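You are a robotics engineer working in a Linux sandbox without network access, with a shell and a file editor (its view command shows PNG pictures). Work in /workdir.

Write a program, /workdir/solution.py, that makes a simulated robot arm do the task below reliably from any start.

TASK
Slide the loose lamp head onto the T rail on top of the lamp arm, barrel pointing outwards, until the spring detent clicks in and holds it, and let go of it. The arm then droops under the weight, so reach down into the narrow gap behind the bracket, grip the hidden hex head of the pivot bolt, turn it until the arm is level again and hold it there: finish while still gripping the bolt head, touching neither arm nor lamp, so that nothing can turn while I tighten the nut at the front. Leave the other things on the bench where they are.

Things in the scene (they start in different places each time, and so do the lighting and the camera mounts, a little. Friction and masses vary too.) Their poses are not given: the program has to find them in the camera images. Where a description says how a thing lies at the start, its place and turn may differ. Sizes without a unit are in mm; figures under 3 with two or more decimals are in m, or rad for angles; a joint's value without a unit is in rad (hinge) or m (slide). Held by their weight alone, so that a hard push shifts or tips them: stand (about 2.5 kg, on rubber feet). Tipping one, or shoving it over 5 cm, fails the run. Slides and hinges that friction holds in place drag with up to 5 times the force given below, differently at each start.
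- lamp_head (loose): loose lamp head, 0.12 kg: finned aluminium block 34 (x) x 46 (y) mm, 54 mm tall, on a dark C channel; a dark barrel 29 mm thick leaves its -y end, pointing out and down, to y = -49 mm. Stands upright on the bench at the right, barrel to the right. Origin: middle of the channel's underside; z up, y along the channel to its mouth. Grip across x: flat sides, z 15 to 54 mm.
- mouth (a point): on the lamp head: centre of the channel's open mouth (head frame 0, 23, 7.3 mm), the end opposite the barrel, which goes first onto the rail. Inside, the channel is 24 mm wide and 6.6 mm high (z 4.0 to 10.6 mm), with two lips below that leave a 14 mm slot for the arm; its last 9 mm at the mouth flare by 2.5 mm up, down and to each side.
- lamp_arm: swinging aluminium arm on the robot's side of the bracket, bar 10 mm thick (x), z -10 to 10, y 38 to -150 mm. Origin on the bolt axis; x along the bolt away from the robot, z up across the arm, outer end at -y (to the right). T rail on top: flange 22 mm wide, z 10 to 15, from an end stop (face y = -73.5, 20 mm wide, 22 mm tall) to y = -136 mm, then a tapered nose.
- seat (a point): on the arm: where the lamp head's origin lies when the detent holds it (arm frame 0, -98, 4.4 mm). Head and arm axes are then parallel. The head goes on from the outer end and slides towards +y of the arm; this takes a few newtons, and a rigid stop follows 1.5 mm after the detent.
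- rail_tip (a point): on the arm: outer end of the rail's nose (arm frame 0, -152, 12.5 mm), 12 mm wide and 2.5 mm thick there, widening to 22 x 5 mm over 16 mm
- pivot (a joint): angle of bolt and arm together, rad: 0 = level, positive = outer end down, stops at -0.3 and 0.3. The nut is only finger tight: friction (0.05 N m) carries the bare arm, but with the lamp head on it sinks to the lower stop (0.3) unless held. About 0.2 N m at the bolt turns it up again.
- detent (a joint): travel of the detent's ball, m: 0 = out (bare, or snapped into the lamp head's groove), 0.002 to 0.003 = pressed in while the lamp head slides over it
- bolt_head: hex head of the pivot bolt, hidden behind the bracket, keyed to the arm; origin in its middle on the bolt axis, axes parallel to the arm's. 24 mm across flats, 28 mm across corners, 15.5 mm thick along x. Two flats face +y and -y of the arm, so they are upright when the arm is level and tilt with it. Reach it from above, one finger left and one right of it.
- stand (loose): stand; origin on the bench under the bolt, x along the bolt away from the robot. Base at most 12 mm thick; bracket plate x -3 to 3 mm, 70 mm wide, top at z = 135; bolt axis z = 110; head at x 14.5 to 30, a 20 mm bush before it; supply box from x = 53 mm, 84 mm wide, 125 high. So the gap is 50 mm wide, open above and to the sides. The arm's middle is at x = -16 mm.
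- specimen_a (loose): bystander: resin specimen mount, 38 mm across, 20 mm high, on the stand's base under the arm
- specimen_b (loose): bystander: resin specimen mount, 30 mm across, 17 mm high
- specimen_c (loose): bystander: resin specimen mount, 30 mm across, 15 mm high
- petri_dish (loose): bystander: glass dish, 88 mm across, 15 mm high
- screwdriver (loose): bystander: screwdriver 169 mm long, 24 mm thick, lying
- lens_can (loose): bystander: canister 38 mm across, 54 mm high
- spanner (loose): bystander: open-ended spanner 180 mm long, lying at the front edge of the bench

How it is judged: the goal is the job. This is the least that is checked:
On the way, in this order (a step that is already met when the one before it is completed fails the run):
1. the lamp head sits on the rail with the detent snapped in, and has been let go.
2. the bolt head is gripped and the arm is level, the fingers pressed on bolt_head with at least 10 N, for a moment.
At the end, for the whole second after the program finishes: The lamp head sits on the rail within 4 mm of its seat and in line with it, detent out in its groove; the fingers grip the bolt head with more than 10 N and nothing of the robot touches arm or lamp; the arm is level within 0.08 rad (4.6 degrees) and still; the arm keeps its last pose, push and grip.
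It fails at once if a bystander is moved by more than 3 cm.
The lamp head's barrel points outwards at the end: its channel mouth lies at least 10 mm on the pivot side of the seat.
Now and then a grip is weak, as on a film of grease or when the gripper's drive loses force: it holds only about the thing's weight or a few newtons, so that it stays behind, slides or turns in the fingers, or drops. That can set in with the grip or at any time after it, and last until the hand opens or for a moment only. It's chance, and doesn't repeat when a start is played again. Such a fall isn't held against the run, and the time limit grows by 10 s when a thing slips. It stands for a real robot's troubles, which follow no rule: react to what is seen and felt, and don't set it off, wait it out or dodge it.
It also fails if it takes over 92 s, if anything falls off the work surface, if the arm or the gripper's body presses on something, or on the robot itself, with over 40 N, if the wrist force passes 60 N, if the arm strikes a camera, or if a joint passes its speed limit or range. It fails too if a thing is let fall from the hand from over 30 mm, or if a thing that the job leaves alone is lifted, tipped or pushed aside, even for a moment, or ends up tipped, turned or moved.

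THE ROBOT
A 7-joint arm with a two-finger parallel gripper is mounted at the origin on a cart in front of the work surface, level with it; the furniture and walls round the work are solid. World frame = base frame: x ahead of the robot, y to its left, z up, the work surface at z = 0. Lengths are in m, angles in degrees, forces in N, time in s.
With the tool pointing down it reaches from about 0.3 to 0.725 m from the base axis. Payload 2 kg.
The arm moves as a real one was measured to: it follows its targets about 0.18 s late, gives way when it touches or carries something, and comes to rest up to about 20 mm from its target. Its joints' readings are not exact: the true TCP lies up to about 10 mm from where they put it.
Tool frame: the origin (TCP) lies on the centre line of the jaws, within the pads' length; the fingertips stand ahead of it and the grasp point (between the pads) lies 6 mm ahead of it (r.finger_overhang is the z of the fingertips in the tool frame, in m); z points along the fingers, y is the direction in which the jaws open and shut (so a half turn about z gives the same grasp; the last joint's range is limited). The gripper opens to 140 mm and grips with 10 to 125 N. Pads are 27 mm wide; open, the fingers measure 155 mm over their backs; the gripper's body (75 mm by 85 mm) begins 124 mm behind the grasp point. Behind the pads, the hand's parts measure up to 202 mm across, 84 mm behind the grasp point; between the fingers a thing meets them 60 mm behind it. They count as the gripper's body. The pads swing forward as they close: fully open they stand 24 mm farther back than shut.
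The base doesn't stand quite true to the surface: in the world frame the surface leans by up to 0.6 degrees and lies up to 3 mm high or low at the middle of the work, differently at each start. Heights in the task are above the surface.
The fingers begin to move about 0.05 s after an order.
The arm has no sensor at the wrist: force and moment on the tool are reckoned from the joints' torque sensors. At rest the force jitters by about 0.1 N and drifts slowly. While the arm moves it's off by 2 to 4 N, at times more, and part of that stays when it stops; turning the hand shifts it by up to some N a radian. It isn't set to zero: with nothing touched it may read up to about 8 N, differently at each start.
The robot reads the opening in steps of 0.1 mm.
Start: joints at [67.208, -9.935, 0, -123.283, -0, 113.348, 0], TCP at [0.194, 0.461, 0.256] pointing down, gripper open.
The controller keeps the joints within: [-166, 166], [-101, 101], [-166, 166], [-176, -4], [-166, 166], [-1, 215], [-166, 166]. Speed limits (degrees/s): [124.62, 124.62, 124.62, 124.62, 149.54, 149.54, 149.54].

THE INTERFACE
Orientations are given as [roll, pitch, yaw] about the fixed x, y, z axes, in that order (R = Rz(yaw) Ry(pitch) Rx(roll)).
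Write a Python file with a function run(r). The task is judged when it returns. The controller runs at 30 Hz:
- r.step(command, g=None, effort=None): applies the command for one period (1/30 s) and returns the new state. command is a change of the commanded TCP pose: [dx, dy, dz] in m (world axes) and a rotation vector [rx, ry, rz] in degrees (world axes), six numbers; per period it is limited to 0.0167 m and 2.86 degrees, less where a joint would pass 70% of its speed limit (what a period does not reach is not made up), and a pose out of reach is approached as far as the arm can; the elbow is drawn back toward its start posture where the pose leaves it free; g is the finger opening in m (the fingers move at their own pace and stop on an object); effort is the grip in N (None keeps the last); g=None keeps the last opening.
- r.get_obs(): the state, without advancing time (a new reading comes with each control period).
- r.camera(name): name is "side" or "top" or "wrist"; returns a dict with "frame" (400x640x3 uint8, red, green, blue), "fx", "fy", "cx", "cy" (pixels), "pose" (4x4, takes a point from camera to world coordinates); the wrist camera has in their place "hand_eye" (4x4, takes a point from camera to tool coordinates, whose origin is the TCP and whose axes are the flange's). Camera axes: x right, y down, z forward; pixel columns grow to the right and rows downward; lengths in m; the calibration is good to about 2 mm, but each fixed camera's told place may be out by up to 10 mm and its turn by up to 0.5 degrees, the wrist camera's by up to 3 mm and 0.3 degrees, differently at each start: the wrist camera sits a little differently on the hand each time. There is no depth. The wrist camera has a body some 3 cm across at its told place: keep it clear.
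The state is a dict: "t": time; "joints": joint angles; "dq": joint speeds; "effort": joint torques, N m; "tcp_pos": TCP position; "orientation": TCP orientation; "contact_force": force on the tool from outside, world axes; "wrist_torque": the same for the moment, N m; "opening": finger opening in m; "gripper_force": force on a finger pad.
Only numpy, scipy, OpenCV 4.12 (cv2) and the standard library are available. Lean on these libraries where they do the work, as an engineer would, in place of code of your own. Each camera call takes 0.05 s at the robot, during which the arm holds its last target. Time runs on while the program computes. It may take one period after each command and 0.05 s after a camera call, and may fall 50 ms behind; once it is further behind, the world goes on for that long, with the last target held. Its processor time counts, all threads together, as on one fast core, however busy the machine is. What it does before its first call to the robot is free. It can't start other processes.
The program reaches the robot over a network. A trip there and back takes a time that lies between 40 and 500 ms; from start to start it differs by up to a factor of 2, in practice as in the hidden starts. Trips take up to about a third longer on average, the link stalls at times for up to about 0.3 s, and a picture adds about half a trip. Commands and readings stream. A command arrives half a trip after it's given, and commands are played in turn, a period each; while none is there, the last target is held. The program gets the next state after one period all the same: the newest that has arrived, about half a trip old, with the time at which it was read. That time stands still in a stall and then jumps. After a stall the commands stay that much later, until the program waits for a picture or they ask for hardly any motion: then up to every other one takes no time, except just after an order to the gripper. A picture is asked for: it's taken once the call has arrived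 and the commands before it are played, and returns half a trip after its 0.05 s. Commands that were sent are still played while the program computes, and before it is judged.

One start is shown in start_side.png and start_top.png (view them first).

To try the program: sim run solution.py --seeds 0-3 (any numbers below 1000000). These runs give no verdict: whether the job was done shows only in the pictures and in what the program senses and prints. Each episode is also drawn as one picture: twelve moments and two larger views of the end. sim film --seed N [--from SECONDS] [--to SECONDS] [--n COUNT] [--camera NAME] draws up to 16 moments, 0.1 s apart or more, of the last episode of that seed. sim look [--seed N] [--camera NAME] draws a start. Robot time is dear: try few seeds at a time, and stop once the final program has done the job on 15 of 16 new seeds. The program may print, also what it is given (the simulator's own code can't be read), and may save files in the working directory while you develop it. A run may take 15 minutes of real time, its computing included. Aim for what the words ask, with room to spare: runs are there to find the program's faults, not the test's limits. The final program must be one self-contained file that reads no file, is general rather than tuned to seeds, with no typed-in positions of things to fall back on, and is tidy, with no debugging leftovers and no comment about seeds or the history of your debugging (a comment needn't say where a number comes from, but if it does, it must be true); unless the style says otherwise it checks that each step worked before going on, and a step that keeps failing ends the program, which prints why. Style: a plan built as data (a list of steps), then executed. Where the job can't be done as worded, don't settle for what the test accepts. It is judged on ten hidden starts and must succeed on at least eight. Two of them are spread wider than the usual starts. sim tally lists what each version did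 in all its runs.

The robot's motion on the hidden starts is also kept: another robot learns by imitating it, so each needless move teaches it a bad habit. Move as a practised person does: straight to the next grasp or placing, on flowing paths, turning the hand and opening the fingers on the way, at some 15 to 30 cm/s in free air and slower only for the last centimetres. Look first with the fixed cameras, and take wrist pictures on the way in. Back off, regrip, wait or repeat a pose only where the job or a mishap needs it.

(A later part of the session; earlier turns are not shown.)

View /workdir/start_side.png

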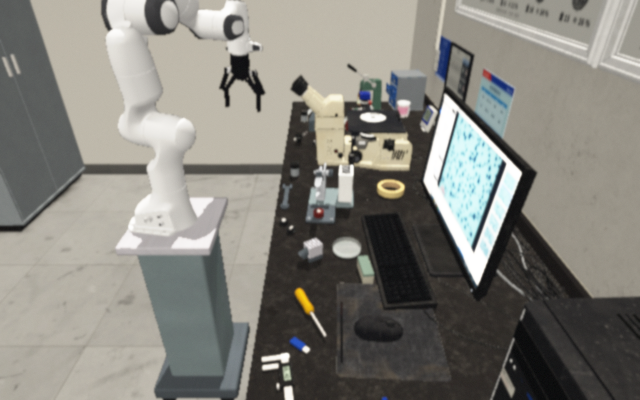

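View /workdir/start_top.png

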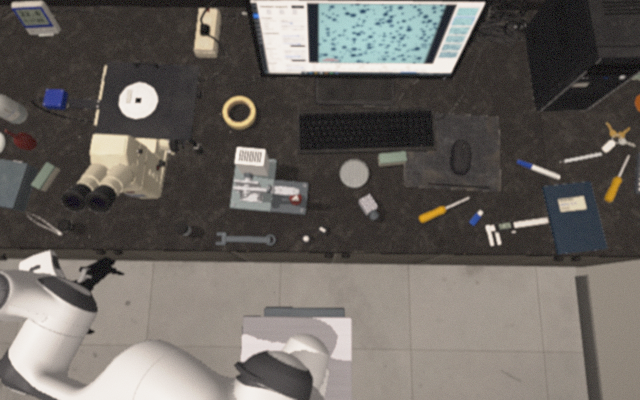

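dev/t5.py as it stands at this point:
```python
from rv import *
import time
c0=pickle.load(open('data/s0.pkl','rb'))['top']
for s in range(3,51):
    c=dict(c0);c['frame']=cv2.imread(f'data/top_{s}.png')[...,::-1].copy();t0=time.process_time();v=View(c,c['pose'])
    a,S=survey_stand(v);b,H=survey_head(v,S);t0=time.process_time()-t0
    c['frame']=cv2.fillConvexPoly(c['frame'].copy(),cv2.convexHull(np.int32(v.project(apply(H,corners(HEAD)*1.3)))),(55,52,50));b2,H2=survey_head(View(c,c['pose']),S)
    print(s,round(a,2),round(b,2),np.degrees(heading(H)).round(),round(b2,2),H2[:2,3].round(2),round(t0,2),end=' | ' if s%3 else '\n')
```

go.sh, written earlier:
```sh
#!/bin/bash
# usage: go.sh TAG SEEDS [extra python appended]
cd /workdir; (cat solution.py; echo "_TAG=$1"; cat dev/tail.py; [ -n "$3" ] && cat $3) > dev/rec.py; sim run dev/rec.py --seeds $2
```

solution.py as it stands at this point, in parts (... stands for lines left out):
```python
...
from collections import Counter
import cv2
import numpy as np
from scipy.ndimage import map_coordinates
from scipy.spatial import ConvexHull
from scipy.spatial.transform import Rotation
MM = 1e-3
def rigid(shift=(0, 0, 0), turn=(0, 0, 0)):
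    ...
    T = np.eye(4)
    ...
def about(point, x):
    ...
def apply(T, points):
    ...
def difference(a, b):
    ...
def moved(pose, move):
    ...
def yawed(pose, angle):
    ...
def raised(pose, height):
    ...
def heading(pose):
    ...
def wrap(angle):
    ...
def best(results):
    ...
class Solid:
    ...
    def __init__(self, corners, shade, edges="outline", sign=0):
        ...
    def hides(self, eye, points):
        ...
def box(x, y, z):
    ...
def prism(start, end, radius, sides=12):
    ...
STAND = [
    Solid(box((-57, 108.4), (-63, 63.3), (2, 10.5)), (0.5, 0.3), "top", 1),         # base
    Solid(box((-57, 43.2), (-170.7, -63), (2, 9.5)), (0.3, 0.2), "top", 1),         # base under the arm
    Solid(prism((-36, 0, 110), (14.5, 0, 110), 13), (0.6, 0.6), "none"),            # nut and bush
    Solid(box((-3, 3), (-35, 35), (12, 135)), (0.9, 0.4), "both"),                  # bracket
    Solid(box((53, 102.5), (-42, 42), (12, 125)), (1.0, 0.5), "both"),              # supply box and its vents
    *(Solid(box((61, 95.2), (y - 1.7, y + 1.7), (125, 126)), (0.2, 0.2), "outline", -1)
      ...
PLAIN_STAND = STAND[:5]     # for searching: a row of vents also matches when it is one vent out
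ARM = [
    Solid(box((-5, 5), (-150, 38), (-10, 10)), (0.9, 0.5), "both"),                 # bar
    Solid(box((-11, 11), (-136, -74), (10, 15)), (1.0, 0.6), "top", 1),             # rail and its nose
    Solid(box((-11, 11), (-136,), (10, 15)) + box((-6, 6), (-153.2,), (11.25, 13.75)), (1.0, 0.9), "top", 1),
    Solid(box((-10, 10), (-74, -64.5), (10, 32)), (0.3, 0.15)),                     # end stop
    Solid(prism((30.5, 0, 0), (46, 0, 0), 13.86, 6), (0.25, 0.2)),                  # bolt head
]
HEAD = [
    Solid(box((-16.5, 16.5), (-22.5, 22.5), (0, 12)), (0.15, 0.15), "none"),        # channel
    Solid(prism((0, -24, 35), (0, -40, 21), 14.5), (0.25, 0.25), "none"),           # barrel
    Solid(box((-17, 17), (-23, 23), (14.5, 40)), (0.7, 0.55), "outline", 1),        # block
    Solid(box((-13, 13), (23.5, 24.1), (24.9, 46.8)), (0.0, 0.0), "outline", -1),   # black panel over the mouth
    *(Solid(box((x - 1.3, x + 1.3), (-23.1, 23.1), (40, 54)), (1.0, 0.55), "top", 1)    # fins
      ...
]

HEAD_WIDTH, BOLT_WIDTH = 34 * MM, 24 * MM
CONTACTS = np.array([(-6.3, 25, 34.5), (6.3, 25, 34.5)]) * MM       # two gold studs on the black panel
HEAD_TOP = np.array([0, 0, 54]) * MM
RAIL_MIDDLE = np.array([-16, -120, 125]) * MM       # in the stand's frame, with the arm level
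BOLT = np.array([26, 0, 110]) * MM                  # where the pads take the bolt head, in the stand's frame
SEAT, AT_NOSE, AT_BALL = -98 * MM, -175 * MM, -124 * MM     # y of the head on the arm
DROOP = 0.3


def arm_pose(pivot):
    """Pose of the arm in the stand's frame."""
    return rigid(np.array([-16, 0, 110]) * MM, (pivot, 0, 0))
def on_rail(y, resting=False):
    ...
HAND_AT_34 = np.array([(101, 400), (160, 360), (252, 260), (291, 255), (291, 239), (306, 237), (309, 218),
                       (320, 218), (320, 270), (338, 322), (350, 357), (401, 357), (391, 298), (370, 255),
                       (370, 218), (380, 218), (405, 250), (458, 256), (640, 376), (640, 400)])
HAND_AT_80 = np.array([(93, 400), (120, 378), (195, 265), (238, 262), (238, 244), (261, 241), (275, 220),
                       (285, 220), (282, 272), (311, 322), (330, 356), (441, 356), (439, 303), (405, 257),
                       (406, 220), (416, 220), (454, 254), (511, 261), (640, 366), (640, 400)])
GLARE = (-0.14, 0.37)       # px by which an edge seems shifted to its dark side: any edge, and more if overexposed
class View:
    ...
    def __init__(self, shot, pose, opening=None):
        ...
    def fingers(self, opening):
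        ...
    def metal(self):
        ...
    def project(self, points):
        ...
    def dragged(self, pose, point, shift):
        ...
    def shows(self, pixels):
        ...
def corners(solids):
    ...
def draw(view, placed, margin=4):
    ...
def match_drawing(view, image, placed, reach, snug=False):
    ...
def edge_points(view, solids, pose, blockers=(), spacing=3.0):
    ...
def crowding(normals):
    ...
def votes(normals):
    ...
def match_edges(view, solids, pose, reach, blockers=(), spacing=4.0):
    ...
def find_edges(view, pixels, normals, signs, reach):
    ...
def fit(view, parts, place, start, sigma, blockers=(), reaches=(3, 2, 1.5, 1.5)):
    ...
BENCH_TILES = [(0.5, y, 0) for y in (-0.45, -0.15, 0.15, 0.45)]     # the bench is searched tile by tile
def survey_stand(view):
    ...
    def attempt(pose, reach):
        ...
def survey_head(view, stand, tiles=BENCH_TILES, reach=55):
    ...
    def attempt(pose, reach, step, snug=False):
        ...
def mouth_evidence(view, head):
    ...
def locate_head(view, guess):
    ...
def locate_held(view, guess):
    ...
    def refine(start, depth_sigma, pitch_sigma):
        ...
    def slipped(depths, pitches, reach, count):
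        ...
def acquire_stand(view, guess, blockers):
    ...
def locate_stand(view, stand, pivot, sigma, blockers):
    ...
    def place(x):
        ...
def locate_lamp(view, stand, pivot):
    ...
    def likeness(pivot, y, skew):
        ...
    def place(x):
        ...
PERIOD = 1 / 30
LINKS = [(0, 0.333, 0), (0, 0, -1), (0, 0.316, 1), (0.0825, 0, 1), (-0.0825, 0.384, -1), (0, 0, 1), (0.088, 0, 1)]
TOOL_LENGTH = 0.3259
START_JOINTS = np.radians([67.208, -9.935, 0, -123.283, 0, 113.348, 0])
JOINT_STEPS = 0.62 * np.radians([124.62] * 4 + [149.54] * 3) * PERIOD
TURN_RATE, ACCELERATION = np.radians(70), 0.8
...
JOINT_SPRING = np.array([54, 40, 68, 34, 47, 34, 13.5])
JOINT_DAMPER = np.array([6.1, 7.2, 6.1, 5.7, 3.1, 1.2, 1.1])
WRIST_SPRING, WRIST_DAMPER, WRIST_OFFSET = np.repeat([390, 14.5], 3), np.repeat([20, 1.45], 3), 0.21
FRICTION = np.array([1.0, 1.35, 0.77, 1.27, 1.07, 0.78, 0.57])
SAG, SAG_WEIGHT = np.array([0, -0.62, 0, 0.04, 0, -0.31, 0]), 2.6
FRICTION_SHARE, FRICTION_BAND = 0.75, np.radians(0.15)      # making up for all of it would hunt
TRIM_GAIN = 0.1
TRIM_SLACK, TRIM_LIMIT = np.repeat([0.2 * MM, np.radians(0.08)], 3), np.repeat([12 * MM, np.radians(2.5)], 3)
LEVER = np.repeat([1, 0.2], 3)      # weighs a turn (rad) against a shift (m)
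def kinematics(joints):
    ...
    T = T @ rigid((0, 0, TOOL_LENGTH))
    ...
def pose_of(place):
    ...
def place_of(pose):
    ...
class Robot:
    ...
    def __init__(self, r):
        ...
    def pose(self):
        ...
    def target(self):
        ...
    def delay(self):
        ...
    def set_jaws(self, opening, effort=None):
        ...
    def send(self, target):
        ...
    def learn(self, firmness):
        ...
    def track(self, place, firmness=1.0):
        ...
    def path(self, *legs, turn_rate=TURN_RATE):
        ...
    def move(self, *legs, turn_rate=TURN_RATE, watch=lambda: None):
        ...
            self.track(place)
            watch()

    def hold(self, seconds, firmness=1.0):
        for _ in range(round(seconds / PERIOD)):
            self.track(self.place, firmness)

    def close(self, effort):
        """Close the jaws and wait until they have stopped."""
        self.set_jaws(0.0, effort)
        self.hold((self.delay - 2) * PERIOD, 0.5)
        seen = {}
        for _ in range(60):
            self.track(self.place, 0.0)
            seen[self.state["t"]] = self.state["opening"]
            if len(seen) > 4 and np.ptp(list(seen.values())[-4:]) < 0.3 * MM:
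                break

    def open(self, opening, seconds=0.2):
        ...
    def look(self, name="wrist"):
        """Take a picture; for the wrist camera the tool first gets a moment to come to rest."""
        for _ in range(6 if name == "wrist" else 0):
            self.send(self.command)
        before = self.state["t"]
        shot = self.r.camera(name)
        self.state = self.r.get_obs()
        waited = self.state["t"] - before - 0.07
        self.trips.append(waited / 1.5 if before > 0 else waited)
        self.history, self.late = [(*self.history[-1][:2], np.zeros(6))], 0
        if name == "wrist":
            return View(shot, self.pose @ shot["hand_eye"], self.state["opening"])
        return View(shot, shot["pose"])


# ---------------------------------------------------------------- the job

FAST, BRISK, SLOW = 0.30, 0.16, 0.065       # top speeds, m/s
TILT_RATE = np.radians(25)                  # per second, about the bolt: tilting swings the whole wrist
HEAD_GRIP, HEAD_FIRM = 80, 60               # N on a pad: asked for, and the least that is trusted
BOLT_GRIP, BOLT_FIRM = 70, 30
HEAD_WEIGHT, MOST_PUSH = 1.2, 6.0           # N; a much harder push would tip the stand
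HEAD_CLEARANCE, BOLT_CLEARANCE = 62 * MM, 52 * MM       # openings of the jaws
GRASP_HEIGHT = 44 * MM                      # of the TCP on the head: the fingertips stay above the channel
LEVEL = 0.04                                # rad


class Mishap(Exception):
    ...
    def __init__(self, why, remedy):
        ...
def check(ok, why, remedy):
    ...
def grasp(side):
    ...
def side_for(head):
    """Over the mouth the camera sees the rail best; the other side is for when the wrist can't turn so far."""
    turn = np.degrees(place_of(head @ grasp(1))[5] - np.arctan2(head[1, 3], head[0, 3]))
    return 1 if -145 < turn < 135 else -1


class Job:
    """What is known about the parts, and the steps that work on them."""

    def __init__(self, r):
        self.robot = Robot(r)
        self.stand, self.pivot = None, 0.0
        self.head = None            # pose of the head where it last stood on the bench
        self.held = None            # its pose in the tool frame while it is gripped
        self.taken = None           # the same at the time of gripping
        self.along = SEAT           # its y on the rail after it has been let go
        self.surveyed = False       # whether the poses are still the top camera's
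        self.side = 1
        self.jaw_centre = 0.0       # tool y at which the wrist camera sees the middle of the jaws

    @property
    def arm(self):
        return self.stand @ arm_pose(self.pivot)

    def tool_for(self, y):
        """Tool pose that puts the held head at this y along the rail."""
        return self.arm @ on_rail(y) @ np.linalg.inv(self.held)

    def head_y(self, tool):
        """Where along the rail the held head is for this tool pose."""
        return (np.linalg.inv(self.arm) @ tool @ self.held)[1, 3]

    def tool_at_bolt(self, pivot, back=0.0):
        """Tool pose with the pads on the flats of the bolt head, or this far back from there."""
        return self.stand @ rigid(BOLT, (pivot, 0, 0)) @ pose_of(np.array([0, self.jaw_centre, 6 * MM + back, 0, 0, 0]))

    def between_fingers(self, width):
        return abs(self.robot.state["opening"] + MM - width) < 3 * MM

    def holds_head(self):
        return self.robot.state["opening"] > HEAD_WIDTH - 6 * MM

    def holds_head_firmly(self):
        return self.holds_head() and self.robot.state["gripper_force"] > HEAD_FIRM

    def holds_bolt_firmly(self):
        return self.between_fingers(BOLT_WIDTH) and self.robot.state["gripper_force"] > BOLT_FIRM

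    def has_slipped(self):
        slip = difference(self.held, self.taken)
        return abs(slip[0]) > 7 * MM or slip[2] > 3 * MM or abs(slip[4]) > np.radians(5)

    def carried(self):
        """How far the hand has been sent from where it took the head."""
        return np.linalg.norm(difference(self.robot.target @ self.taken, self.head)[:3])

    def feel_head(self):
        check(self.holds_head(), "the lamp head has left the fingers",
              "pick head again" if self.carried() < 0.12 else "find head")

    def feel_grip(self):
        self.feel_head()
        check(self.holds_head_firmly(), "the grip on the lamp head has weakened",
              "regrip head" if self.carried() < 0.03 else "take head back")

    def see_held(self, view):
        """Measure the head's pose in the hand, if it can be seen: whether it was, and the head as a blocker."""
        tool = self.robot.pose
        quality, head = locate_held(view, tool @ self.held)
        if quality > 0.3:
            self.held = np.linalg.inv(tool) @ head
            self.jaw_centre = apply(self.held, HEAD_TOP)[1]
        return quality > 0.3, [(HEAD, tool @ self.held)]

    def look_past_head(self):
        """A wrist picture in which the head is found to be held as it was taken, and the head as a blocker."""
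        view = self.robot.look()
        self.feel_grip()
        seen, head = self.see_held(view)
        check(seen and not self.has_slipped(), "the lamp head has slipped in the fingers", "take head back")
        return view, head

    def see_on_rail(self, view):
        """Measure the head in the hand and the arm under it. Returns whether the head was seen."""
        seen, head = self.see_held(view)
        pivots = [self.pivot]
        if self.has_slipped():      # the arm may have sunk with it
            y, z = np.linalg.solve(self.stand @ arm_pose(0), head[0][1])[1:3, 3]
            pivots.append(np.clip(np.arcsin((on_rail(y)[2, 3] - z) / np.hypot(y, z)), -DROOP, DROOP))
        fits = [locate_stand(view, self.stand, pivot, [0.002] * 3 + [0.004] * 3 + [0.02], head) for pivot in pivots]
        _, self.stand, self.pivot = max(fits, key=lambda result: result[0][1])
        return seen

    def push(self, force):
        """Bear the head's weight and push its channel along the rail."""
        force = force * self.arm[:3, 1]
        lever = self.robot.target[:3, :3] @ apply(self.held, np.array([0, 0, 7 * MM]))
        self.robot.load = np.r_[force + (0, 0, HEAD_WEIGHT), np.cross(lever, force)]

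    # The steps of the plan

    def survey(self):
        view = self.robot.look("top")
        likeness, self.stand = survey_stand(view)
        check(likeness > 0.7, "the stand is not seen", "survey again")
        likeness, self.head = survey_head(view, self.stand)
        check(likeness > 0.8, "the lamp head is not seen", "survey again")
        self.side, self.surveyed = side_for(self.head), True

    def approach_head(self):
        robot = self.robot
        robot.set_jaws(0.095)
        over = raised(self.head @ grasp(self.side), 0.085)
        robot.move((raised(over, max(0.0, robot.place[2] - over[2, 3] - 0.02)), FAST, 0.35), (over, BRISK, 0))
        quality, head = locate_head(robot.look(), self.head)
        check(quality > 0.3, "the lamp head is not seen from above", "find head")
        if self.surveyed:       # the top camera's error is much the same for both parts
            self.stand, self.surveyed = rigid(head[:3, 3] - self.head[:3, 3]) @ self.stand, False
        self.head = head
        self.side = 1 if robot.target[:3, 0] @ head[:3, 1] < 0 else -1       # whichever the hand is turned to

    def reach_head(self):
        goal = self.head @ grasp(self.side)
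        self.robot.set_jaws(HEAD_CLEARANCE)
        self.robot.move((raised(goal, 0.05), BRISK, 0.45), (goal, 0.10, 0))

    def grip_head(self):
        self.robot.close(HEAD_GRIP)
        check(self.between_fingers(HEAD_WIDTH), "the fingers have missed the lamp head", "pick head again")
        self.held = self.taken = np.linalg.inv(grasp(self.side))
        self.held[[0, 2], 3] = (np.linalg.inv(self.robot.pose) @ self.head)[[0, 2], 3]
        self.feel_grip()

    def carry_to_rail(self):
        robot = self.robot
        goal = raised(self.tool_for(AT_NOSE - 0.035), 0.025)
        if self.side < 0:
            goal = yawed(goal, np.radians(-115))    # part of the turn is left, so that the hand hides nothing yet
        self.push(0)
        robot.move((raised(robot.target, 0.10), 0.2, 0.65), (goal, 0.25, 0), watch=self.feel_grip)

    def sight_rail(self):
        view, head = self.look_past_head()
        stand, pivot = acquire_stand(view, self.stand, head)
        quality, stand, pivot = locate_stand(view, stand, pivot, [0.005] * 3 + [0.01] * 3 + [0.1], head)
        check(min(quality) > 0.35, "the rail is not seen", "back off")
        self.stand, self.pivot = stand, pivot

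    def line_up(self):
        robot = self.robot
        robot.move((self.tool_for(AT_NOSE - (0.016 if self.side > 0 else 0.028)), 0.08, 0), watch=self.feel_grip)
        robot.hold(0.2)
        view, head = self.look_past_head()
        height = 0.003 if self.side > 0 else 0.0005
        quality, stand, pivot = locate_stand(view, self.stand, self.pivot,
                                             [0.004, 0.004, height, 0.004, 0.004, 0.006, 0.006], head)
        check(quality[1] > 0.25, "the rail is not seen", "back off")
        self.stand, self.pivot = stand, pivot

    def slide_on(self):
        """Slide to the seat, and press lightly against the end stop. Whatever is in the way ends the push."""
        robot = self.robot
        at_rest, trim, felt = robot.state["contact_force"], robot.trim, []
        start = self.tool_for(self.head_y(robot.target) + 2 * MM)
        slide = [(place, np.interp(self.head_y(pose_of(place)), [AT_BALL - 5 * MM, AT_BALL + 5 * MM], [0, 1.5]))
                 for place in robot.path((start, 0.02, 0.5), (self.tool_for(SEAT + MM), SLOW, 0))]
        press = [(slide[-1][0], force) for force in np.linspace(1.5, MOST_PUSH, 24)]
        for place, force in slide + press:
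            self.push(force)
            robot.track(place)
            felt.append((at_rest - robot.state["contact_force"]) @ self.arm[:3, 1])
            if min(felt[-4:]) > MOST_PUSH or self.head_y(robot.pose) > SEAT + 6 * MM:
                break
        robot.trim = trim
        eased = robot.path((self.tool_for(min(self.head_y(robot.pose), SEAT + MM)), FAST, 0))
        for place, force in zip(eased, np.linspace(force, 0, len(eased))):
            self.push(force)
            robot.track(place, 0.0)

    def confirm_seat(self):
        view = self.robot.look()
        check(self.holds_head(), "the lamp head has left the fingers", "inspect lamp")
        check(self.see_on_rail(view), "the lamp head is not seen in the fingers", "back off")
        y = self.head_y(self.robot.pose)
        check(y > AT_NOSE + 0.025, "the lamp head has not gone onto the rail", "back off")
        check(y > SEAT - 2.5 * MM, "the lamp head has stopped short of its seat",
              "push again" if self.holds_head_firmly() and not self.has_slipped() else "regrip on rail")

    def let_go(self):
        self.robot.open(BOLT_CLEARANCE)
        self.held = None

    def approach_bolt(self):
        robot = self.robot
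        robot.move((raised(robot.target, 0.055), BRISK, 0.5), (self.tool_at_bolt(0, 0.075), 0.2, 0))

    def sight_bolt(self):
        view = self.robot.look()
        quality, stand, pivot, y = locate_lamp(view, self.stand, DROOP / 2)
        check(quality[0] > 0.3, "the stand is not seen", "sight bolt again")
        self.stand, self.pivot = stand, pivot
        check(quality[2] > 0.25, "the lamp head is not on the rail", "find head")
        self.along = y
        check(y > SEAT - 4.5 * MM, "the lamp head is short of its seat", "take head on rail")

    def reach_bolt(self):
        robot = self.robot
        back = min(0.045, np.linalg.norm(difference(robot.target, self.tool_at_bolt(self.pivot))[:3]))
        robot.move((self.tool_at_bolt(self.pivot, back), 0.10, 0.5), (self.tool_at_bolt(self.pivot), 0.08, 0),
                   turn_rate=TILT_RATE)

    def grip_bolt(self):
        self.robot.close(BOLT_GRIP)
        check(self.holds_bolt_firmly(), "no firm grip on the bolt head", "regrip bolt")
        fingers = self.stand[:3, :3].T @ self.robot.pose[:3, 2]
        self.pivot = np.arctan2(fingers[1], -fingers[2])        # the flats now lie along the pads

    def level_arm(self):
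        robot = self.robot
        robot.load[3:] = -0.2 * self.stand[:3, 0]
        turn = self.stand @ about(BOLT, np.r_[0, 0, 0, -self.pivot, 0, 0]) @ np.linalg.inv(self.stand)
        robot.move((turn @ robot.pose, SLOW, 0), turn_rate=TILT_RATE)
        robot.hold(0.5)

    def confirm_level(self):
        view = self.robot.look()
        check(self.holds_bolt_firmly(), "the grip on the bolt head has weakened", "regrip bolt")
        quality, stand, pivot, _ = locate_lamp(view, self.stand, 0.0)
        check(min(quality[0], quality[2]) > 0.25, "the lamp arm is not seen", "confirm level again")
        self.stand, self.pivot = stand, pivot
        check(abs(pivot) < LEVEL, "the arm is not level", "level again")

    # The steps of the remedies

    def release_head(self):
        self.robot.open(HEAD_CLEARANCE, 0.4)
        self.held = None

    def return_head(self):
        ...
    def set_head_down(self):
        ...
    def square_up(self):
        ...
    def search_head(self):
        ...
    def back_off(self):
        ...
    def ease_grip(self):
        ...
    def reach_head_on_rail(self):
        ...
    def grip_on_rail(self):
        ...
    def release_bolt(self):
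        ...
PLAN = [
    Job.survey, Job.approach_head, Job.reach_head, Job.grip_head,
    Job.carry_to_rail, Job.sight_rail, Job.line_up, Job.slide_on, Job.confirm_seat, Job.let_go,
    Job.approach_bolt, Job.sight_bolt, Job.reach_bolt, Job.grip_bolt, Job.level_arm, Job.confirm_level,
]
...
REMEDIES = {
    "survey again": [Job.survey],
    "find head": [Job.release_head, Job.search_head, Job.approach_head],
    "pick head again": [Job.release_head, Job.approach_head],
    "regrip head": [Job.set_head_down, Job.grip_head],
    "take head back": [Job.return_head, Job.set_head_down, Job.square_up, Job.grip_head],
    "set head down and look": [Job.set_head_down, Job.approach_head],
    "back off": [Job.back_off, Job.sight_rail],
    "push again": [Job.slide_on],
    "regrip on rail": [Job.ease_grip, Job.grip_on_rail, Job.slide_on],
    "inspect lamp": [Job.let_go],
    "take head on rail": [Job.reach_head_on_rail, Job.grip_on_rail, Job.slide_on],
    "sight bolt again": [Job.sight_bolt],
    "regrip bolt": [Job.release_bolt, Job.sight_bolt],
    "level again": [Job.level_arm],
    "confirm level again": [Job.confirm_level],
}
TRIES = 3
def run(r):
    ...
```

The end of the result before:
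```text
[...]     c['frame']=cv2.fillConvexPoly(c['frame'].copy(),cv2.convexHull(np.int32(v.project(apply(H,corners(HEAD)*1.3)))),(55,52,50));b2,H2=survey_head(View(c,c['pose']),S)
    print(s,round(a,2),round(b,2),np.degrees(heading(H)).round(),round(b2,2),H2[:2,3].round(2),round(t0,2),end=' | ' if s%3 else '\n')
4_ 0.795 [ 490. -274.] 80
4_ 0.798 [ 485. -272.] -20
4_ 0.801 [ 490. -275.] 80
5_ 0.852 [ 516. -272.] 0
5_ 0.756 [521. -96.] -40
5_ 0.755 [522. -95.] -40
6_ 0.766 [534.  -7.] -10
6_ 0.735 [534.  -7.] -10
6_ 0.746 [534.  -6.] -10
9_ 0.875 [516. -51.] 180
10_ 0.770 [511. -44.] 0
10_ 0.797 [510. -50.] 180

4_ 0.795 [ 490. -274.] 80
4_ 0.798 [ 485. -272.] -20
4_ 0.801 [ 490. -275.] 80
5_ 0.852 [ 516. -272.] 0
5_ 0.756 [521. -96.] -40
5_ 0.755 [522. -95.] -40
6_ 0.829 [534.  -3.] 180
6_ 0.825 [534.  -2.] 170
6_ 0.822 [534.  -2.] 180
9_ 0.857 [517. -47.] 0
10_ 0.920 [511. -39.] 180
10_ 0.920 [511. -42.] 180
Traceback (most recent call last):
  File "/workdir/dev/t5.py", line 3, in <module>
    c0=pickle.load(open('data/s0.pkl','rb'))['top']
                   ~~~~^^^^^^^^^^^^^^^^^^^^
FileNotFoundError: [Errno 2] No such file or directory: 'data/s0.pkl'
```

```bash
cd /workdir/dev && python3 t5.py
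```

```bash
cd /workdir && (cat dev/f1.py; cat <<'E'
FAULTS=[]
_oldW={f.__name__:f for f in PLAN}
def _short(f,seats):
    def g(j):
        global SEAT
        n=sum(e[0]==f.__name__ for e in _EV)
        if n<len(seats) and seats[n]: SEAT=seats[n]
        try: return f(j)
        finally: SEAT=-.098
    g.__name__=f.__name__;return g
_N={_oldW['slide_on']:_short(_oldW['slide_on'],[-.118]),_oldW['confirm_seat']:_short(_oldW['confirm_seat'],[-.125])}
PLAN=[_N.get(f,f) for f in PLAN];REMEDIES={k:[_N.get(f,f) for f in v] for k,v in REMEDIES.items()}
E
) > dev/fx.py; dev/go.sh 11 103 dev/fx.py | cut -c1-170
```

```text
3 0.93 0.97 0.0 0.75 [ 0.65 -0.26] 0.26
4 0.91 0.98 0.0 0.74 [ 0.63 -0.24] 0.25 | 5 0.91 0.98 40.0 0.73 [ 0.64 -0.25] 0.26 | 6 0.93 0.97 -150.0 0.75 [ 0.64 -0.26] 0.26
7 0.91 0.97 -160.0 0.74 [ 0.66 -0.23] 0.26 | 8 0.93 0.97 -30.0 0.73 [ 0.65 -0.24] 0.27 | 9 0.91 0.96 0.0 0.73 [ 0.62 -0.28] 0.25
10 0.93 0.98 20.0 0.74 [0.48 0.1 ] 0.26 | 11 0.93 0.99 120.0 0.77 [ 0.61 -0.26] 0.27 | 12 0.91 0.98 70.0 0.74 [ 0.63 -0.25] 0.26
13 0.95 0.97 -90.0 0.74 [ 0.66 -0.27] 0.26 | 14 0.95 0.93 50.0 0.77 [ 0.62 -0.26] 0.26 | 15 0.94 0.96 90.0 0.73 [ 0.63 -0.27] 0.26
16 0.92 0.96 -170.0 0.73 [ 0.64 -0.27] 0.25 | 17 0.91 0.98 50.0 0.72 [ 0.66 -0.26] 0.25 | 18 0.94 0.98 -50.0 0.75 [ 0.62 -0.27] 0.27
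19 0.94 0.97 -10.0 0.75 [ 0.63 -0.25] 0.28 | 20 0.93 0.96 -150.0 0.78 [ 0.65 -0.26] 0.27 | 21 0.91 0.94 90.0 0.73 [0.66 0.48] 0.28
22 0.92 0.98 30.0 0.77 [0.45 0.03] 0.26 | 23 0.93 0.97 80.0 0.76 [ 0.66 -0.22] 0.25 | 24 0.89 0.96 -160.0 0.72 [ 0.65 -0.27] 0.26
25 0.91 0.97 -40.0 0.73 [ 0.66 -0.23] 0.26 | 26 0.94 0.98 -140.0 0.77 [0.51 0.07] 0.27 | 27 0.92 0.98 120.0 0.72 [ 0.65 -0.23] 0.25
28 0.92 0.97 140.0 0.73 [ 0.65 -0.23] 0.26 | 29 0.94 0.98 -40.0 0.86 [0.46 0.09] 0.26 | 30 0.91 0.96 80.0 0.74 [ 0.65 -0.29] 0.26
31 0.91 0.97 -140.0 0.72 [0.65 0.5 ] 0.24 | 32 0.92 0.96 -80.0 0.73 [ 0.65 -0.24] 0.24 | 33 0.95 0.96 -160.0 0.74 [ 0.59 -0.28] 0.24
34 0.94 0.98 10.0 0.72 [ 0.66 -0.25] 0.25 | 35 0.92 0.97 80.0 0.75 [ 0.64 -0.25] 0.26 | 36 0.9 0.99 -70.0 0.74 [ 0.61 -0.27] 0.26
37 0.92 0.98 10.0 0.75 [ 0.63 -0.26] 0.26 | 38 0.91 0.97 -20.0 0.76 [ 0.6  -0.28] 0.24 | 39 0.94 0.98 150.0 0.76 [ 0.63 -0.28] 0.27
40 0.93 0.96 -170.0 0.76 [ 0.6  -0.29] 0.26 | 41 0.91 0.98 -10.0 0.75 [ 0.61 -0.25] 0.26 | 42 0.91 0.99 130.0 0.75 [ 0.61 -0.26] 0.25
43 0.95 0.98 60.0 0.72 [ 0.65 -0.25] 0.24 | 44 0.93 0.96 -60.0 0.74 [ 0.63 -0.27] 0.25 | 45 0.91 0.98 -40.0 0.76 [ 0.62 -0.24] 0.25
46 0.95 0.97 10.0 0.74 [ 0.65 -0.27] 0.25 | 47 0.95 0.97 20.0 0.77 [ 0.63 -0.28] 0.26 | 48 0.92 0.96 170.0 0.73 [0.5  0.04] 0.25
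49 0.95 0.98 0.0 0.75 [ 0.62 -0.28] 0.26 | 50 0.92 0.98 -50.0 0.76 [ 0.63 -0.26] 0.25 |
```

```text
seed 103: ran (37.97 s, 1.56 s of it while the program computed)
  peaks (forces smoothed over 0.04 s; joint_speed as a share of its limit): {'wrist_N': 6.34, 'joint_speed': 0.5}
  printed:
          survey_stand (0.9182, <[490.7 254.8  -0. ] [0. 0. 6.]>)
          survey_head (0.9799, <[ 493.4 -293.1   -0. ] [  -0.   -0. -160.]>)
          locate_head (0.8515, <[ 495.6 -317.     2.1] [  -0.1   -0.5 -163.3]>)
      7.3 grip_head open 31.8 gf 81 F [-4.5 -0.3  1.9] held [ 1.13 -0.   41.81] on arm <[ -37.6 -544.9 -110. ] [   0.    -0.1 -168.7]>
          locate_held (0.7649, <[502.5  20.3 143.1] [   0.5   -1.5 -109.6]>)
          acquire_stand (<[503.2 233.5  -3.2] [-0.7 -1.5  5.6]>, -0.075)
          locate_stand ((0.7507, 0.5832), <[503.3 233.4  -3. ] [-0.6 -1.7  5.5]>, -0.0725)
     10.4 sight_rail open 31.8 gf 81 F [-2.7 -2.2  2. ] held [ 2.41 -0.51 41.84] on arm <[  -0.9 -215.7   18.4] [   1.9    4.3 -114.9]>
          locate_held (0.8062, <[500.3  32.8 129.2] [-4.4 -1.5  4.9]>)
          locate_stand ((0.7472, 0.6923), <[501.2 236.   -2.6] [-0.4 -1.8  5.6]>, -0.06734)
     14.1 line_up open 31.8 gf 81 F [0.1 0.2 2.3] held [ 2.59 -0.62 41.78] on arm <[  -0.9 -204.2    6.9] [-0.1  0.5 -0.6]>
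          locate_held (0.7622, <[493.  125.4 121. ] [-3.4 -2.   5.2]>)
          locate_stand ((0.8278, 0.5), <[501.6 235.4  -1.4] [-0.5 -1.7  5.4]>, -0.05524)
     18.1 confirm_seat open 31.8 gf 81 F [0.5 1.9 2.8] held [ 2.66 -0.72 41.98] on arm <[   0.8 -110.3    5.9] [ 0.2 -0.1 -0.1]>
          locate_lamp ((0.6936, 0.7219, 0.7991), <[502.7 235.5   1. ] [-0.4 -2.   5.3]>, -0.04665, -0.1111)
     21.6 sight_bolt open 52.0 gf 0 F [-1.  -3.1  2. ] 
    sight_bolt: the lamp head is short of its seat; remedy: take head on rail.
          locate_held (0.6767, <[492.9 124.1 120.8] [-1.2 -1.9  5.3]>)
          locate_stand ((0.7546, 0.7481), <[503.1 234.3  -0.1] [-0.7 -1.9  5.3]>, -0.01564)
     27.1 grip_on_rail open 31.7 gf 80 F [-4.6  0.5  3.2] held [ 0.4 -0.5 43.6] on arm <[  -0.4 -110.6    8.3] [0.4 0.  0. ]>
          locate_held (0.6901, <[493.1 137.6 119.9] [-1.7 -2.4  5.6]>)
          locate_stand ((0.7693, 0.7692), <[503.1 234.4   0.4] [-0.7 -2.   5.4]>, 0.0001457)
     29.5 confirm_seat open 31.7 gf 80 F [-5.1 -1.5  4.2] held [ 0.41 -0.45 43.53] on arm <[  0.9 -97.1   8.9] [-1.1 -0.3  0.2]>
          locate_lamp ((0.7111, 0.543, 0.8694), <[502.4 236.2   0.7] [-0.3 -2.   5.4]>, -0.03751, -0.09781)
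     32.8 sight_bolt open 52.0 gf 0 F [-0.9 -2.7  2.6] 
     34.8 grip_bolt open 21.4 gf 69 F [-3.2 -2.1  5.5] 
          locate_lamp ((0.7907, 0.5148, 0.8387), <[501.3 237.5   0.8] [-0.3 -1.9  5.5]>, -0.01466, -0.09849)
     36.2 confirm_level open 21.4 gf 69 F [-2.2 -1.6  2.3] 
    Done: the lamp head is seated and the arm is held -0.8 degrees from level.
    /workdir/dev/data/run_11_2858.pkl trip 0.23
seed 103 drawn, picture: /workdir/pics/film_26_103.png
1 run
```

```bash
cd /workdir && python3 - <<'E'
exec(open('dev/ed.py').read())
rep("""HEAD_GRIP, HEAD_FIRM = 80, 60               # N on a pad: asked for, and the least that is trusted
BOLT_GRIP, BOLT_FIRM = 70, 30
""","""HEAD_GRIP, BOLT_GRIP = 80, 70               # N on a pad
FIRM = 0.75                                 # a grip with less than this share of its force is weak
""")
rep("> HEAD_FIRM","> FIRM * HEAD_GRIP");rep("> BOLT_FIRM","> FIRM * BOLT_GRIP")
between("    def confirm_level(self):","    # The steps of the remedies",'''    def confirm_level(self):
        quality, stand, pivot, y = locate_lamp(self.robot.look(), self.stand, 0.0)
        self.robot.wait()
        check(self.holds_bolt_firmly(), "the grip on the bolt head has weakened", "regrip bolt")
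        check(min(quality[0], quality[2]) > 0.25, "the lamp is not seen on the arm", "confirm level again")
        self.stand, self.pivot = stand, pivot
        check(abs(pivot) < LEVEL, "the arm is not level", "level again")

'''.replace("pivot, y =","pivot, _ ="))
rep('''    def close(self, effort):''','''    def wait(self, periods=1):
        """Leave the command as it is."""
        for _ in range(periods):
            self.send(self.command)

    def close(self, effort):''')
rep('''        for _ in range(6 if name == "wrist" else 0):
            self.send(self.command)
''','''        self.wait(6 if name == "wrist" else 0)
''')
rep('''    def see_held(self, view):
        """Measure the head's pose in the hand, if it can be seen: whether it was, and the head as a blocker."""''','''    def see_held(self, view):
        """Measure the head's pose in the hand. Returns whether it was seen, and the head as a blocker for fits."""''')
rep('''"""A wrist picture in which the head is found to be held as it was taken, and the head as a blocker."""''','''"""Take a wrist picture and check the hold on the head. Returns the view, and the head as a blocker."""''')
rep('''        self.robot.open(HEAD_CLEARANCE, 0.4)
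        self.held = None
''','''        self.robot.open(HEAD_CLEARANCE, 0.4)
''')
rep('''        self.robot.open(BOLT_CLEARANCE)
        self.held = None
''','''        self.robot.open(BOLT_CLEARANCE)
''')
rep("# its pose in the tool frame while it is gripped","# its pose in the tool frame, as last measured")
rep("# the same at the time of gripping","# the same when it was gripped")
save()
E
awk 'length>120{print FILENAME": "FNR": "length}' solution.py; python3 -m pyflakes solution.py 2>&1 | head; python3 - <<'E'
import re,collections
s=open('/workdir/solution.py').read()
c=collections.Counter(re.findall(r'[A-Za-z_]\w*',s))
names=set(re.findall(r'def (\w+)',s))|set(re.findall(r'\b[A-Z][A-Z_0-9]{2,}\b',s))
print([n for n in names if c[n]<2])
import sys;sys.path.insert(0,'/workdir');import solution as S
used=set(re.findall(r'"([a-z ]+)"',s[s.index('class Job'):s.index('PLAN = [')]))
print([k for k in S.REMEDIES if k not in used]);print([u for u in used if u not in S.REMEDIES and len(u)<26])
E
sed -n '/^# -* the job/,$p' solution.py
```

```text
['TM_CCORR', 'MORPH_ELLIPSE', 'INTER_AREA', 'CV_32F', 'run']
[]
['opening', 'the arm is not level', 'the lamp head is not seen', 'the stand is not seen', 'top', 'the rail is not seen']
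# ---------------------------------------------------------------- the job

FAST, BRISK, SLOW = 0.30, 0.16, 0.065       # top speeds, m/s
TILT_RATE = np.radians(25)                  # per second, about the bolt: tilting swings the whole wrist
HEAD_GRIP, BOLT_GRIP = 80, 70               # N on a pad
FIRM = 0.75                                 # a grip with less than this share of its force is weak
HEAD_WEIGHT, MOST_PUSH = 1.2, 6.0           # N; a much harder push would tip the stand
HEAD_CLEARANCE, BOLT_CLEARANCE = 62 * MM, 52 * MM       # openings of the jaws
GRASP_HEIGHT = 44 * MM                      # of the TCP on the head: the fingertips stay above the channel
LEVEL = 0.04                                # rad


class Mishap(Exception):
    """A step did not work. The remedy is a key of REMEDIES."""

    def __init__(self, why, remedy):
        super().__init__(why)
        self.remedy = remedy


def check(ok, why, remedy):
    if not ok:
        raise Mishap(why, remedy)


def grasp(side):
    """Tool pose in the head's frame: side +1 has the camera over the mouth, -1 over the barrel."""
    return pose_of(np.array([0, 0, GRASP_HEIGHT, 0, 0, -side * np.pi / 2]))


def side_for(head):
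    """Over the mouth the camera sees the rail best; the other side is for when the wrist can't turn so far."""
    turn = np.degrees(place_of(head @ grasp(1))[5] - np.arctan2(head[1, 3], head[0, 3]))
    return 1 if -145 < turn < 135 else -1


class Job:
    """What is known about the parts, and the steps that work on them."""

    def __init__(self, r):
        self.robot = Robot(r)
        self.stand, self.pivot = None, 0.0
        self.head = None            # pose of the head where it last stood on the bench
        self.held = None            # its pose in the tool frame, as last measured
        self.taken = None           # the same when it was gripped
        self.along = SEAT           # its y on the rail after it has been let go
        self.surveyed = False       # whether the poses are still the top camera's
        self.side = 1
        self.jaw_centre = 0.0       # tool y at which the wrist camera sees the middle of the jaws

    @property
    def arm(self):
        return self.stand @ arm_pose(self.pivot)

    def tool_for(self, y):
        """Tool pose that puts the held head at this y along the rail."""
        return self.arm @ on_rail(y) @ np.linalg.inv(self.held)

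    def head_y(self, tool):
        """Where along the rail the held head is for this tool pose."""
        return (np.linalg.inv(self.arm) @ tool @ self.held)[1, 3]

    def tool_at_bolt(self, pivot, back=0.0):
        """Tool pose with the pads on the flats of the bolt head, or this far back from there."""
        return self.stand @ rigid(BOLT, (pivot, 0, 0)) @ pose_of(np.array([0, self.jaw_centre, 6 * MM + back, 0, 0, 0]))

    def between_fingers(self, width):
        return abs(self.robot.state["opening"] + MM - width) < 3 * MM

    def holds_head(self):
        return self.robot.state["opening"] > HEAD_WIDTH - 6 * MM

    def holds_head_firmly(self):
        return self.holds_head() and self.robot.state["gripper_force"] > FIRM * HEAD_GRIP

    def holds_bolt_firmly(self):
        return self.between_fingers(BOLT_WIDTH) and self.robot.state["gripper_force"] > FIRM * BOLT_GRIP

    def has_slipped(self):
        slip = difference(self.held, self.taken)
        return abs(slip[0]) > 7 * MM or slip[2] > 3 * MM or abs(slip[4]) > np.radians(5)

    def carried(self):
        """How far the hand has been sent from where it took the head."""
        return np.linalg.norm(difference(self.robot.target @ self.taken, self.head)[:3])

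    def feel_head(self):
        check(self.holds_head(), "the lamp head has left the fingers",
              "pick head again" if self.carried() < 0.12 else "find head")

    def feel_grip(self):
        self.feel_head()
        check(self.holds_head_firmly(), "the grip on the lamp head has weakened",
              "regrip head" if self.carried() < 0.03 else "take head back")

    def see_held(self, view):
        """Measure the head's pose in the hand. Returns whether it was seen, and the head as a blocker for fits."""
        tool = self.robot.pose
        quality, head = locate_held(view, tool @ self.held)
        if quality > 0.3:
            self.held = np.linalg.inv(tool) @ head
            self.jaw_centre = apply(self.held, HEAD_TOP)[1]
        return quality > 0.3, [(HEAD, tool @ self.held)]

    def look_past_head(self):
        """Take a wrist picture and check the hold on the head. Returns the view, and the head as a blocker."""
        view = self.robot.look()
        self.feel_grip()
        seen, head = self.see_held(view)
        check(seen and not self.has_slipped(), "the lamp head has slipped in the fingers", "take head back")
        return view, head

    def see_on_rail(self, view):
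        """Measure the head in the hand and the arm under it. Returns whether the head was seen."""
        seen, head = self.see_held(view)
        pivots = [self.pivot]
        if self.has_slipped():      # the arm may have sunk with it
            y, z = np.linalg.solve(self.stand @ arm_pose(0), head[0][1])[1:3, 3]
            pivots.append(np.clip(np.arcsin((on_rail(y)[2, 3] - z) / np.hypot(y, z)), -DROOP, DROOP))
        fits = [locate_stand(view, self.stand, pivot, [0.002] * 3 + [0.004] * 3 + [0.02], head) for pivot in pivots]
        _, self.stand, self.pivot = max(fits, key=lambda result: result[0][1])
        return seen

    def push(self, force):
        """Bear the head's weight and push its channel along the rail."""
        force = force * self.arm[:3, 1]
        lever = self.robot.target[:3, :3] @ apply(self.held, np.array([0, 0, 7 * MM]))
        self.robot.load = np.r_[force + (0, 0, HEAD_WEIGHT), np.cross(lever, force)]

    # The steps of the plan

    def survey(self):
        view = self.robot.look("top")
        likeness, self.stand = survey_stand(view)
        check(likeness > 0.7, "the stand is not seen", "survey again")
        likeness, self.head = survey_head(view, self.stand)
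        check(likeness > 0.8, "the lamp head is not seen", "survey again")
        self.side, self.surveyed = side_for(self.head), True

    def approach_head(self):
        robot = self.robot
        robot.set_jaws(0.095)
        over = raised(self.head @ grasp(self.side), 0.085)
        robot.move((raised(over, max(0.0, robot.place[2] - over[2, 3] - 0.02)), FAST, 0.35), (over, BRISK, 0))
        quality, head = locate_head(robot.look(), self.head)
        check(quality > 0.3, "the lamp head is not seen from above", "find head")
        if self.surveyed:       # the top camera's error is much the same for both parts
            self.stand, self.surveyed = rigid(head[:3, 3] - self.head[:3, 3]) @ self.stand, False
        self.head = head
        self.side = 1 if robot.target[:3, 0] @ head[:3, 1] < 0 else -1       # whichever the hand is turned to

    def reach_head(self):
        goal = self.head @ grasp(self.side)
        self.robot.set_jaws(HEAD_CLEARANCE)
        self.robot.move((raised(goal, 0.05), BRISK, 0.45), (goal, 0.10, 0))

    def grip_head(self):
        self.robot.close(HEAD_GRIP)
        check(self.between_fingers(HEAD_WIDTH), "the fingers have missed the lamp head", "pick head again")
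        self.held = self.taken = np.linalg.inv(grasp(self.side))
        self.held[[0, 2], 3] = (np.linalg.inv(self.robot.pose) @ self.head)[[0, 2], 3]
        self.feel_grip()

    def carry_to_rail(self):
        robot = self.robot
        goal = raised(self.tool_for(AT_NOSE - 0.035), 0.025)
        if self.side < 0:
            goal = yawed(goal, np.radians(-115))    # part of the turn is left, so that the hand hides nothing yet
        self.push(0)
        robot.move((raised(robot.target, 0.10), 0.2, 0.65), (goal, 0.25, 0), watch=self.feel_grip)

    def sight_rail(self):
        view, head = self.look_past_head()
        stand, pivot = acquire_stand(view, self.stand, head)
        quality, stand, pivot = locate_stand(view, stand, pivot, [0.005] * 3 + [0.01] * 3 + [0.1], head)
        check(min(quality) > 0.35, "the rail is not seen", "back off")
        self.stand, self.pivot = stand, pivot

    def line_up(self):
        robot = self.robot
        robot.move((self.tool_for(AT_NOSE - (0.016 if self.side > 0 else 0.028)), 0.08, 0), watch=self.feel_grip)
        robot.hold(0.2)
        view, head = self.look_past_head()
        height = 0.003 if self.side > 0 else 0.0005
        quality, stand, pivot = locate_stand(view, self.stand, self.pivot,
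                                             [0.004, 0.004, height, 0.004, 0.004, 0.006, 0.006], head)
        check(quality[1] > 0.25, "the rail is not seen", "back off")
        self.stand, self.pivot = stand, pivot

    def slide_on(self):
        """Slide to the seat, and press lightly against the end stop. Whatever is in the way ends the push."""
        robot = self.robot
        at_rest, trim, felt = robot.state["contact_force"], robot.trim, []
        start = self.tool_for(self.head_y(robot.target) + 2 * MM)
        slide = [(place, np.interp(self.head_y(pose_of(place)), [AT_BALL - 5 * MM, AT_BALL + 5 * MM], [0, 1.5]))
                 for place in robot.path((start, 0.02, 0.5), (self.tool_for(SEAT + MM), SLOW, 0))]
        press = [(slide[-1][0], force) for force in np.linspace(1.5, MOST_PUSH, 24)]
        for place, force in slide + press:
            self.push(force)
            robot.track(place)
            felt.append((at_rest - robot.state["contact_force"]) @ self.arm[:3, 1])
            if min(felt[-4:]) > MOST_PUSH or self.head_y(robot.pose) > SEAT + 6 * MM:
                break
        robot.trim = trim
        eased = robot.path((self.tool_for(min(self.head_y(robot.pose), SEAT + MM)), FAST, 0))
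        for place, force in zip(eased, np.linspace(force, 0, len(eased))):
            self.push(force)
            robot.track(place, 0.0)

    def confirm_seat(self):
        view = self.robot.look()
        check(self.holds_head(), "the lamp head has left the fingers", "inspect lamp")
        check(self.see_on_rail(view), "the lamp head is not seen in the fingers", "back off")
        y = self.head_y(self.robot.pose)
        check(y > AT_NOSE + 0.025, "the lamp head has not gone onto the rail", "back off")
        check(y > SEAT - 2.5 * MM, "the lamp head has stopped short of its seat",
              "push again" if self.holds_head_firmly() and not self.has_slipped() else "regrip on rail")

    def let_go(self):
        self.robot.open(BOLT_CLEARANCE)

    def approach_bolt(self):
        robot = self.robot
        robot.move((raised(robot.target, 0.055), BRISK, 0.5), (self.tool_at_bolt(0, 0.075), 0.2, 0))

    def sight_bolt(self):
        view = self.robot.look()
        quality, stand, pivot, y = locate_lamp(view, self.stand, DROOP / 2)
        check(quality[0] > 0.3, "the stand is not seen", "sight bolt again")
        self.stand, self.pivot = stand, pivot
        check(quality[2] > 0.25, "the lamp head is not on the rail", "find head")
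        self.along = y
        check(y > SEAT - 4.5 * MM, "the lamp head is short of its seat", "take head on rail")

    def reach_bolt(self):
        robot = self.robot
        back = min(0.045, np.linalg.norm(difference(robot.target, self.tool_at_bolt(self.pivot))[:3]))
        robot.move((self.tool_at_bolt(self.pivot, back), 0.10, 0.5), (self.tool_at_bolt(self.pivot), 0.08, 0),
                   turn_rate=TILT_RATE)

    def grip_bolt(self):
        self.robot.close(BOLT_GRIP)
        check(self.holds_bolt_firmly(), "no firm grip on the bolt head", "regrip bolt")
        fingers = self.stand[:3, :3].T @ self.robot.pose[:3, 2]
        self.pivot = np.arctan2(fingers[1], -fingers[2])        # the flats now lie along the pads

    def level_arm(self):
        robot = self.robot
        robot.load[3:] = -0.2 * self.stand[:3, 0]
        turn = self.stand @ about(BOLT, np.r_[0, 0, 0, -self.pivot, 0, 0]) @ np.linalg.inv(self.stand)
        robot.move((turn @ robot.pose, SLOW, 0), turn_rate=TILT_RATE)
        robot.hold(0.5)

    def confirm_level(self):
        quality, stand, pivot, _ = locate_lamp(self.robot.look(), self.stand, 0.0)
        self.robot.wait()
        check(self.holds_bolt_firmly(), "the grip on the bolt head has weakened", "regrip bolt")
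        check(min(quality[0], quality[2]) > 0.25, "the lamp is not seen on the arm", "confirm level again")
        self.stand, self.pivot = stand, pivot
        check(abs(pivot) < LEVEL, "the arm is not level", "level again")

    # The steps of the remedies

    def release_head(self):
        self.robot.open(HEAD_CLEARANCE, 0.4)

    def return_head(self):
        """Go back over the head's old place, and see how it is held while empty fingers would still clear it."""
        robot = self.robot
        over = raised(self.head @ np.linalg.inv(self.taken), 0.05)
        robot.move((raised(over, max(0.0, robot.place[2] - over[2, 3] - 0.02)), 0.25, 0.55), (over, BRISK, 0),
                   watch=self.feel_head)
        view = robot.look()
        self.feel_head()
        seen, _ = self.see_held(view)
        check(seen, "the lamp head is not seen in the fingers", "set head down and look")

    def set_head_down(self):
        robot = self.robot
        robot.move((self.head @ np.linalg.inv(self.held), 0.08, 0))
        robot.hold(0.3, 0.0)
        robot.open(HEAD_CLEARANCE, 0.4)
        self.head[:2, 3] = (robot.pose @ self.held)[:2, 3]

    def square_up(self):
        """Bring the open jaws to the proper grasp, if the head had slipped in them."""
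        if self.has_slipped():
            self.robot.move((self.head @ grasp(self.side), SLOW, 0), turn_rate=TILT_RATE)

    def search_head(self):
        """Look down on the way between the head's last place and the rail."""
        robot = self.robot
        middle = np.append((self.head[:2, 3] + apply(self.stand, RAIL_MIDDLE)[:2]) / 2, 0)
        lookout = pose_of(np.r_[middle + (0.06, 0, 0.25), 0, 0, 0])
        robot.set_jaws(0.14)
        robot.move((raised(robot.target, 0.25 - robot.place[2]), 0.25, 0.5), (lookout, FAST, 0))
        tiles = [middle + (x, y, 0) for x in (-0.07, 0.07) for y in (-0.21, -0.07, 0.07, 0.21)]
        likeness, head = survey_head(robot.look(), self.stand, tiles, 60)
        check(likeness > 0.78, "the lamp head is not seen standing on the bench", "find head")
        self.head, self.side, self.surveyed = head, side_for(head), False

    def back_off(self):
        robot = self.robot
        self.push(0)
        clear = self.tool_for(AT_NOSE - 0.035)
        robot.move((clear, SLOW, 0.2), (yawed(raised(clear, 0.025), np.radians(-115) * (self.side < 0)), SLOW, 0))

    def ease_grip(self):
        """Open the jaws just long enough for a fresh hold, before the arm can sink away."""
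        self.robot.open(HEAD_WIDTH + 8 * MM, 0.1)

    def reach_head_on_rail(self):
        self.side = 1
        self.held = self.taken = np.linalg.inv(grasp(1))
        goal = self.tool_for(self.along)
        self.robot.move((goal @ rigid((0, 0, -0.06)), BRISK, 0.1), (goal, SLOW, 0), turn_rate=np.radians(50))

    def grip_on_rail(self):
        self.robot.close(HEAD_GRIP)
        view = self.robot.look()
        check(self.holds_head() and self.see_on_rail(view), "the lamp head is not in the fingers", "inspect lamp")
        self.taken = self.held

    def release_bolt(self):
        self.robot.open(BOLT_CLEARANCE, 0.5)


PLAN = [
    Job.survey, Job.approach_head, Job.reach_head, Job.grip_head,
    Job.carry_to_rail, Job.sight_rail, Job.line_up, Job.slide_on, Job.confirm_seat, Job.let_go,
    Job.approach_bolt, Job.sight_bolt, Job.reach_bolt, Job.grip_bolt, Job.level_arm, Job.confirm_level,
]

# What to do after a mishap: some extra steps, then the plan again from the step named last.
REMEDIES = {
    "survey again": [Job.survey],
    "find head": [Job.release_head, Job.search_head, Job.approach_head],
    "pick head again": [Job.release_head, Job.approach_head],
    "regrip head": [Job.set_head_down, Job.grip_head],
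    "take head back": [Job.return_head, Job.set_head_down, Job.square_up, Job.grip_head],
    "set head down and look": [Job.set_head_down, Job.approach_head],
    "back off": [Job.back_off, Job.sight_rail],
    "push again": [Job.slide_on],
    "regrip on rail": [Job.ease_grip, Job.grip_on_rail, Job.slide_on],
    "inspect lamp": [Job.let_go],
    "take head on rail": [Job.reach_head_on_rail, Job.grip_on_rail, Job.slide_on],
    "sight bolt again": [Job.sight_bolt],
    "regrip bolt": [Job.release_bolt, Job.sight_bolt],
    "level again": [Job.level_arm],
    "confirm level again": [Job.confirm_level],
}
TRIES = 3


def run(r):
    job, used, steps = Job(r), Counter(), list(PLAN)
    while steps:
        step = steps.pop(0)
        try:
            step(job)
        except Mishap as mishap:
            used[mishap.remedy] += 1
            if used[mishap.remedy] > TRIES:
                print(f"Giving up in {step.__name__}: {mishap}, and '{mishap.remedy}' has not helped.")
                return
            print(f"{step.__name__}: {mishap}; remedy: {mishap.remedy}.")
            *extra, resume = REMEDIES[mishap.remedy]
            steps = extra + PLAN[PLAN.index(resume):]
    print(f"Done: the lamp head is seated and the arm is held {np.degrees(job.pivot):+.1f} degrees from level.")
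```

```bash
cd /workdir && python3 - <<'E'
exec(open('dev/ed.py').read())
rep("slip[2] > 3 * MM","slip[2] > 5 * MM")
rep('''    def tool_at_bolt(self''','''    def tool_before_rail(self):
        """Tool pose for sighting the rail. With the camera over the barrel the hand is turned, or it would hide it."""
        return yawed(raised(self.tool_for(CLEAR), 0.025), np.radians(-115) if self.side < 0 else 0)

    def tool_at_bolt(self''')
rep('''        goal = raised(self.tool_for(AT_NOSE - 0.035), 0.025)
        if self.side < 0:
            goal = yawed(goal, np.radians(-115))    # part of the turn is left, so that the hand hides nothing yet
''','')
rep("(goal, 0.25, 0), watch=self.feel_grip)","(self.tool_before_rail(), 0.25, 0), watch=self.feel_grip)")
between("    def back_off(self):","    def ease_grip(self):",'''    def back_off(self):
        self.push(0)
        self.robot.move((self.tool_for(CLEAR), SLOW, 0.2), (self.tool_before_rail(), SLOW, 0))

''')
rep("SEAT, AT_NOSE, AT_BALL = -98 * MM, -175 * MM, -124 * MM     # y of the head on the arm","CLEAR, AT_NOSE, AT_BALL, SEAT = np.array([-210, -175, -124, -98]) * MM      # y of the head on its way along the arm")
rep("        self.side = 1\n        self.jaw_centre","        self.side = 1               # see grasp()\n        self.jaw_centre")
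save()
E
awk 'length>120{print FILENAME": "FNR": "length}' solution.py; sim run solution.py --seeds 200-203
```

```text
seed 200: ran (30.3 s, 1.12 s of it while the program computed)
  peaks (forces smoothed over 0.04 s; joint_speed as a share of its limit): {'wrist_N': 6.93, 'joint_speed': 0.5}
  printed:
    carry_to_rail: the grip on the lamp head has weakened; remedy: regrip head.
    Done: the lamp head is seated and the arm is held -1.0 degrees from level.
seed 201: ran (27.34 s, 1.41 s of it while the program computed)
  peaks (forces smoothed over 0.04 s; joint_speed as a share of its limit): {'wrist_N': 7.68, 'joint_speed': 0.42}
  printed:
    confirm_level: the arm is not level; remedy: level again.
    Done: the lamp head is seated and the arm is held +0.1 degrees from level.
seed 202: ran (30.9 s, 1.48 s of it while the program computed)
  peaks (forces smoothed over 0.04 s; joint_speed as a share of its limit): {'wrist_N': 7.45, 'joint_speed': 0.52}
  printed:
    carry_to_rail: the grip on the lamp head has weakened; remedy: regrip head.
    confirm_level: the arm is not level; remedy: level again.
    Done: the lamp head is seated and the arm is held -2.1 degrees from level.
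seed 203: ran (38.28 s, 1.64 s of it while the program computed)
  peaks (forces smoothed over 0.04 s; joint_speed as a share of its limit): {'wrist_N': 16.81, 'joint_speed': 0.62}
  printed:
    carry_to_rail: the grip on the lamp head has weakened; remedy: regrip head.
    confirm_seat: the lamp head has not gone onto the rail; remedy: back off.
    confirm_level: the arm is not level; remedy: level again.
    Done: the lamp head is seated and the arm is held -0.3 degrees from level.
seed 200 drawn, picture: /workdir/pics/film_30_200.png
seed 201 drawn, picture: /workdir/pics/film_30_201.png
seed 202 drawn, picture: /workdir/pics/film_30_202.png
seed 203 drawn, picture: /workdir/pics/film_30_203.png
4 run
```

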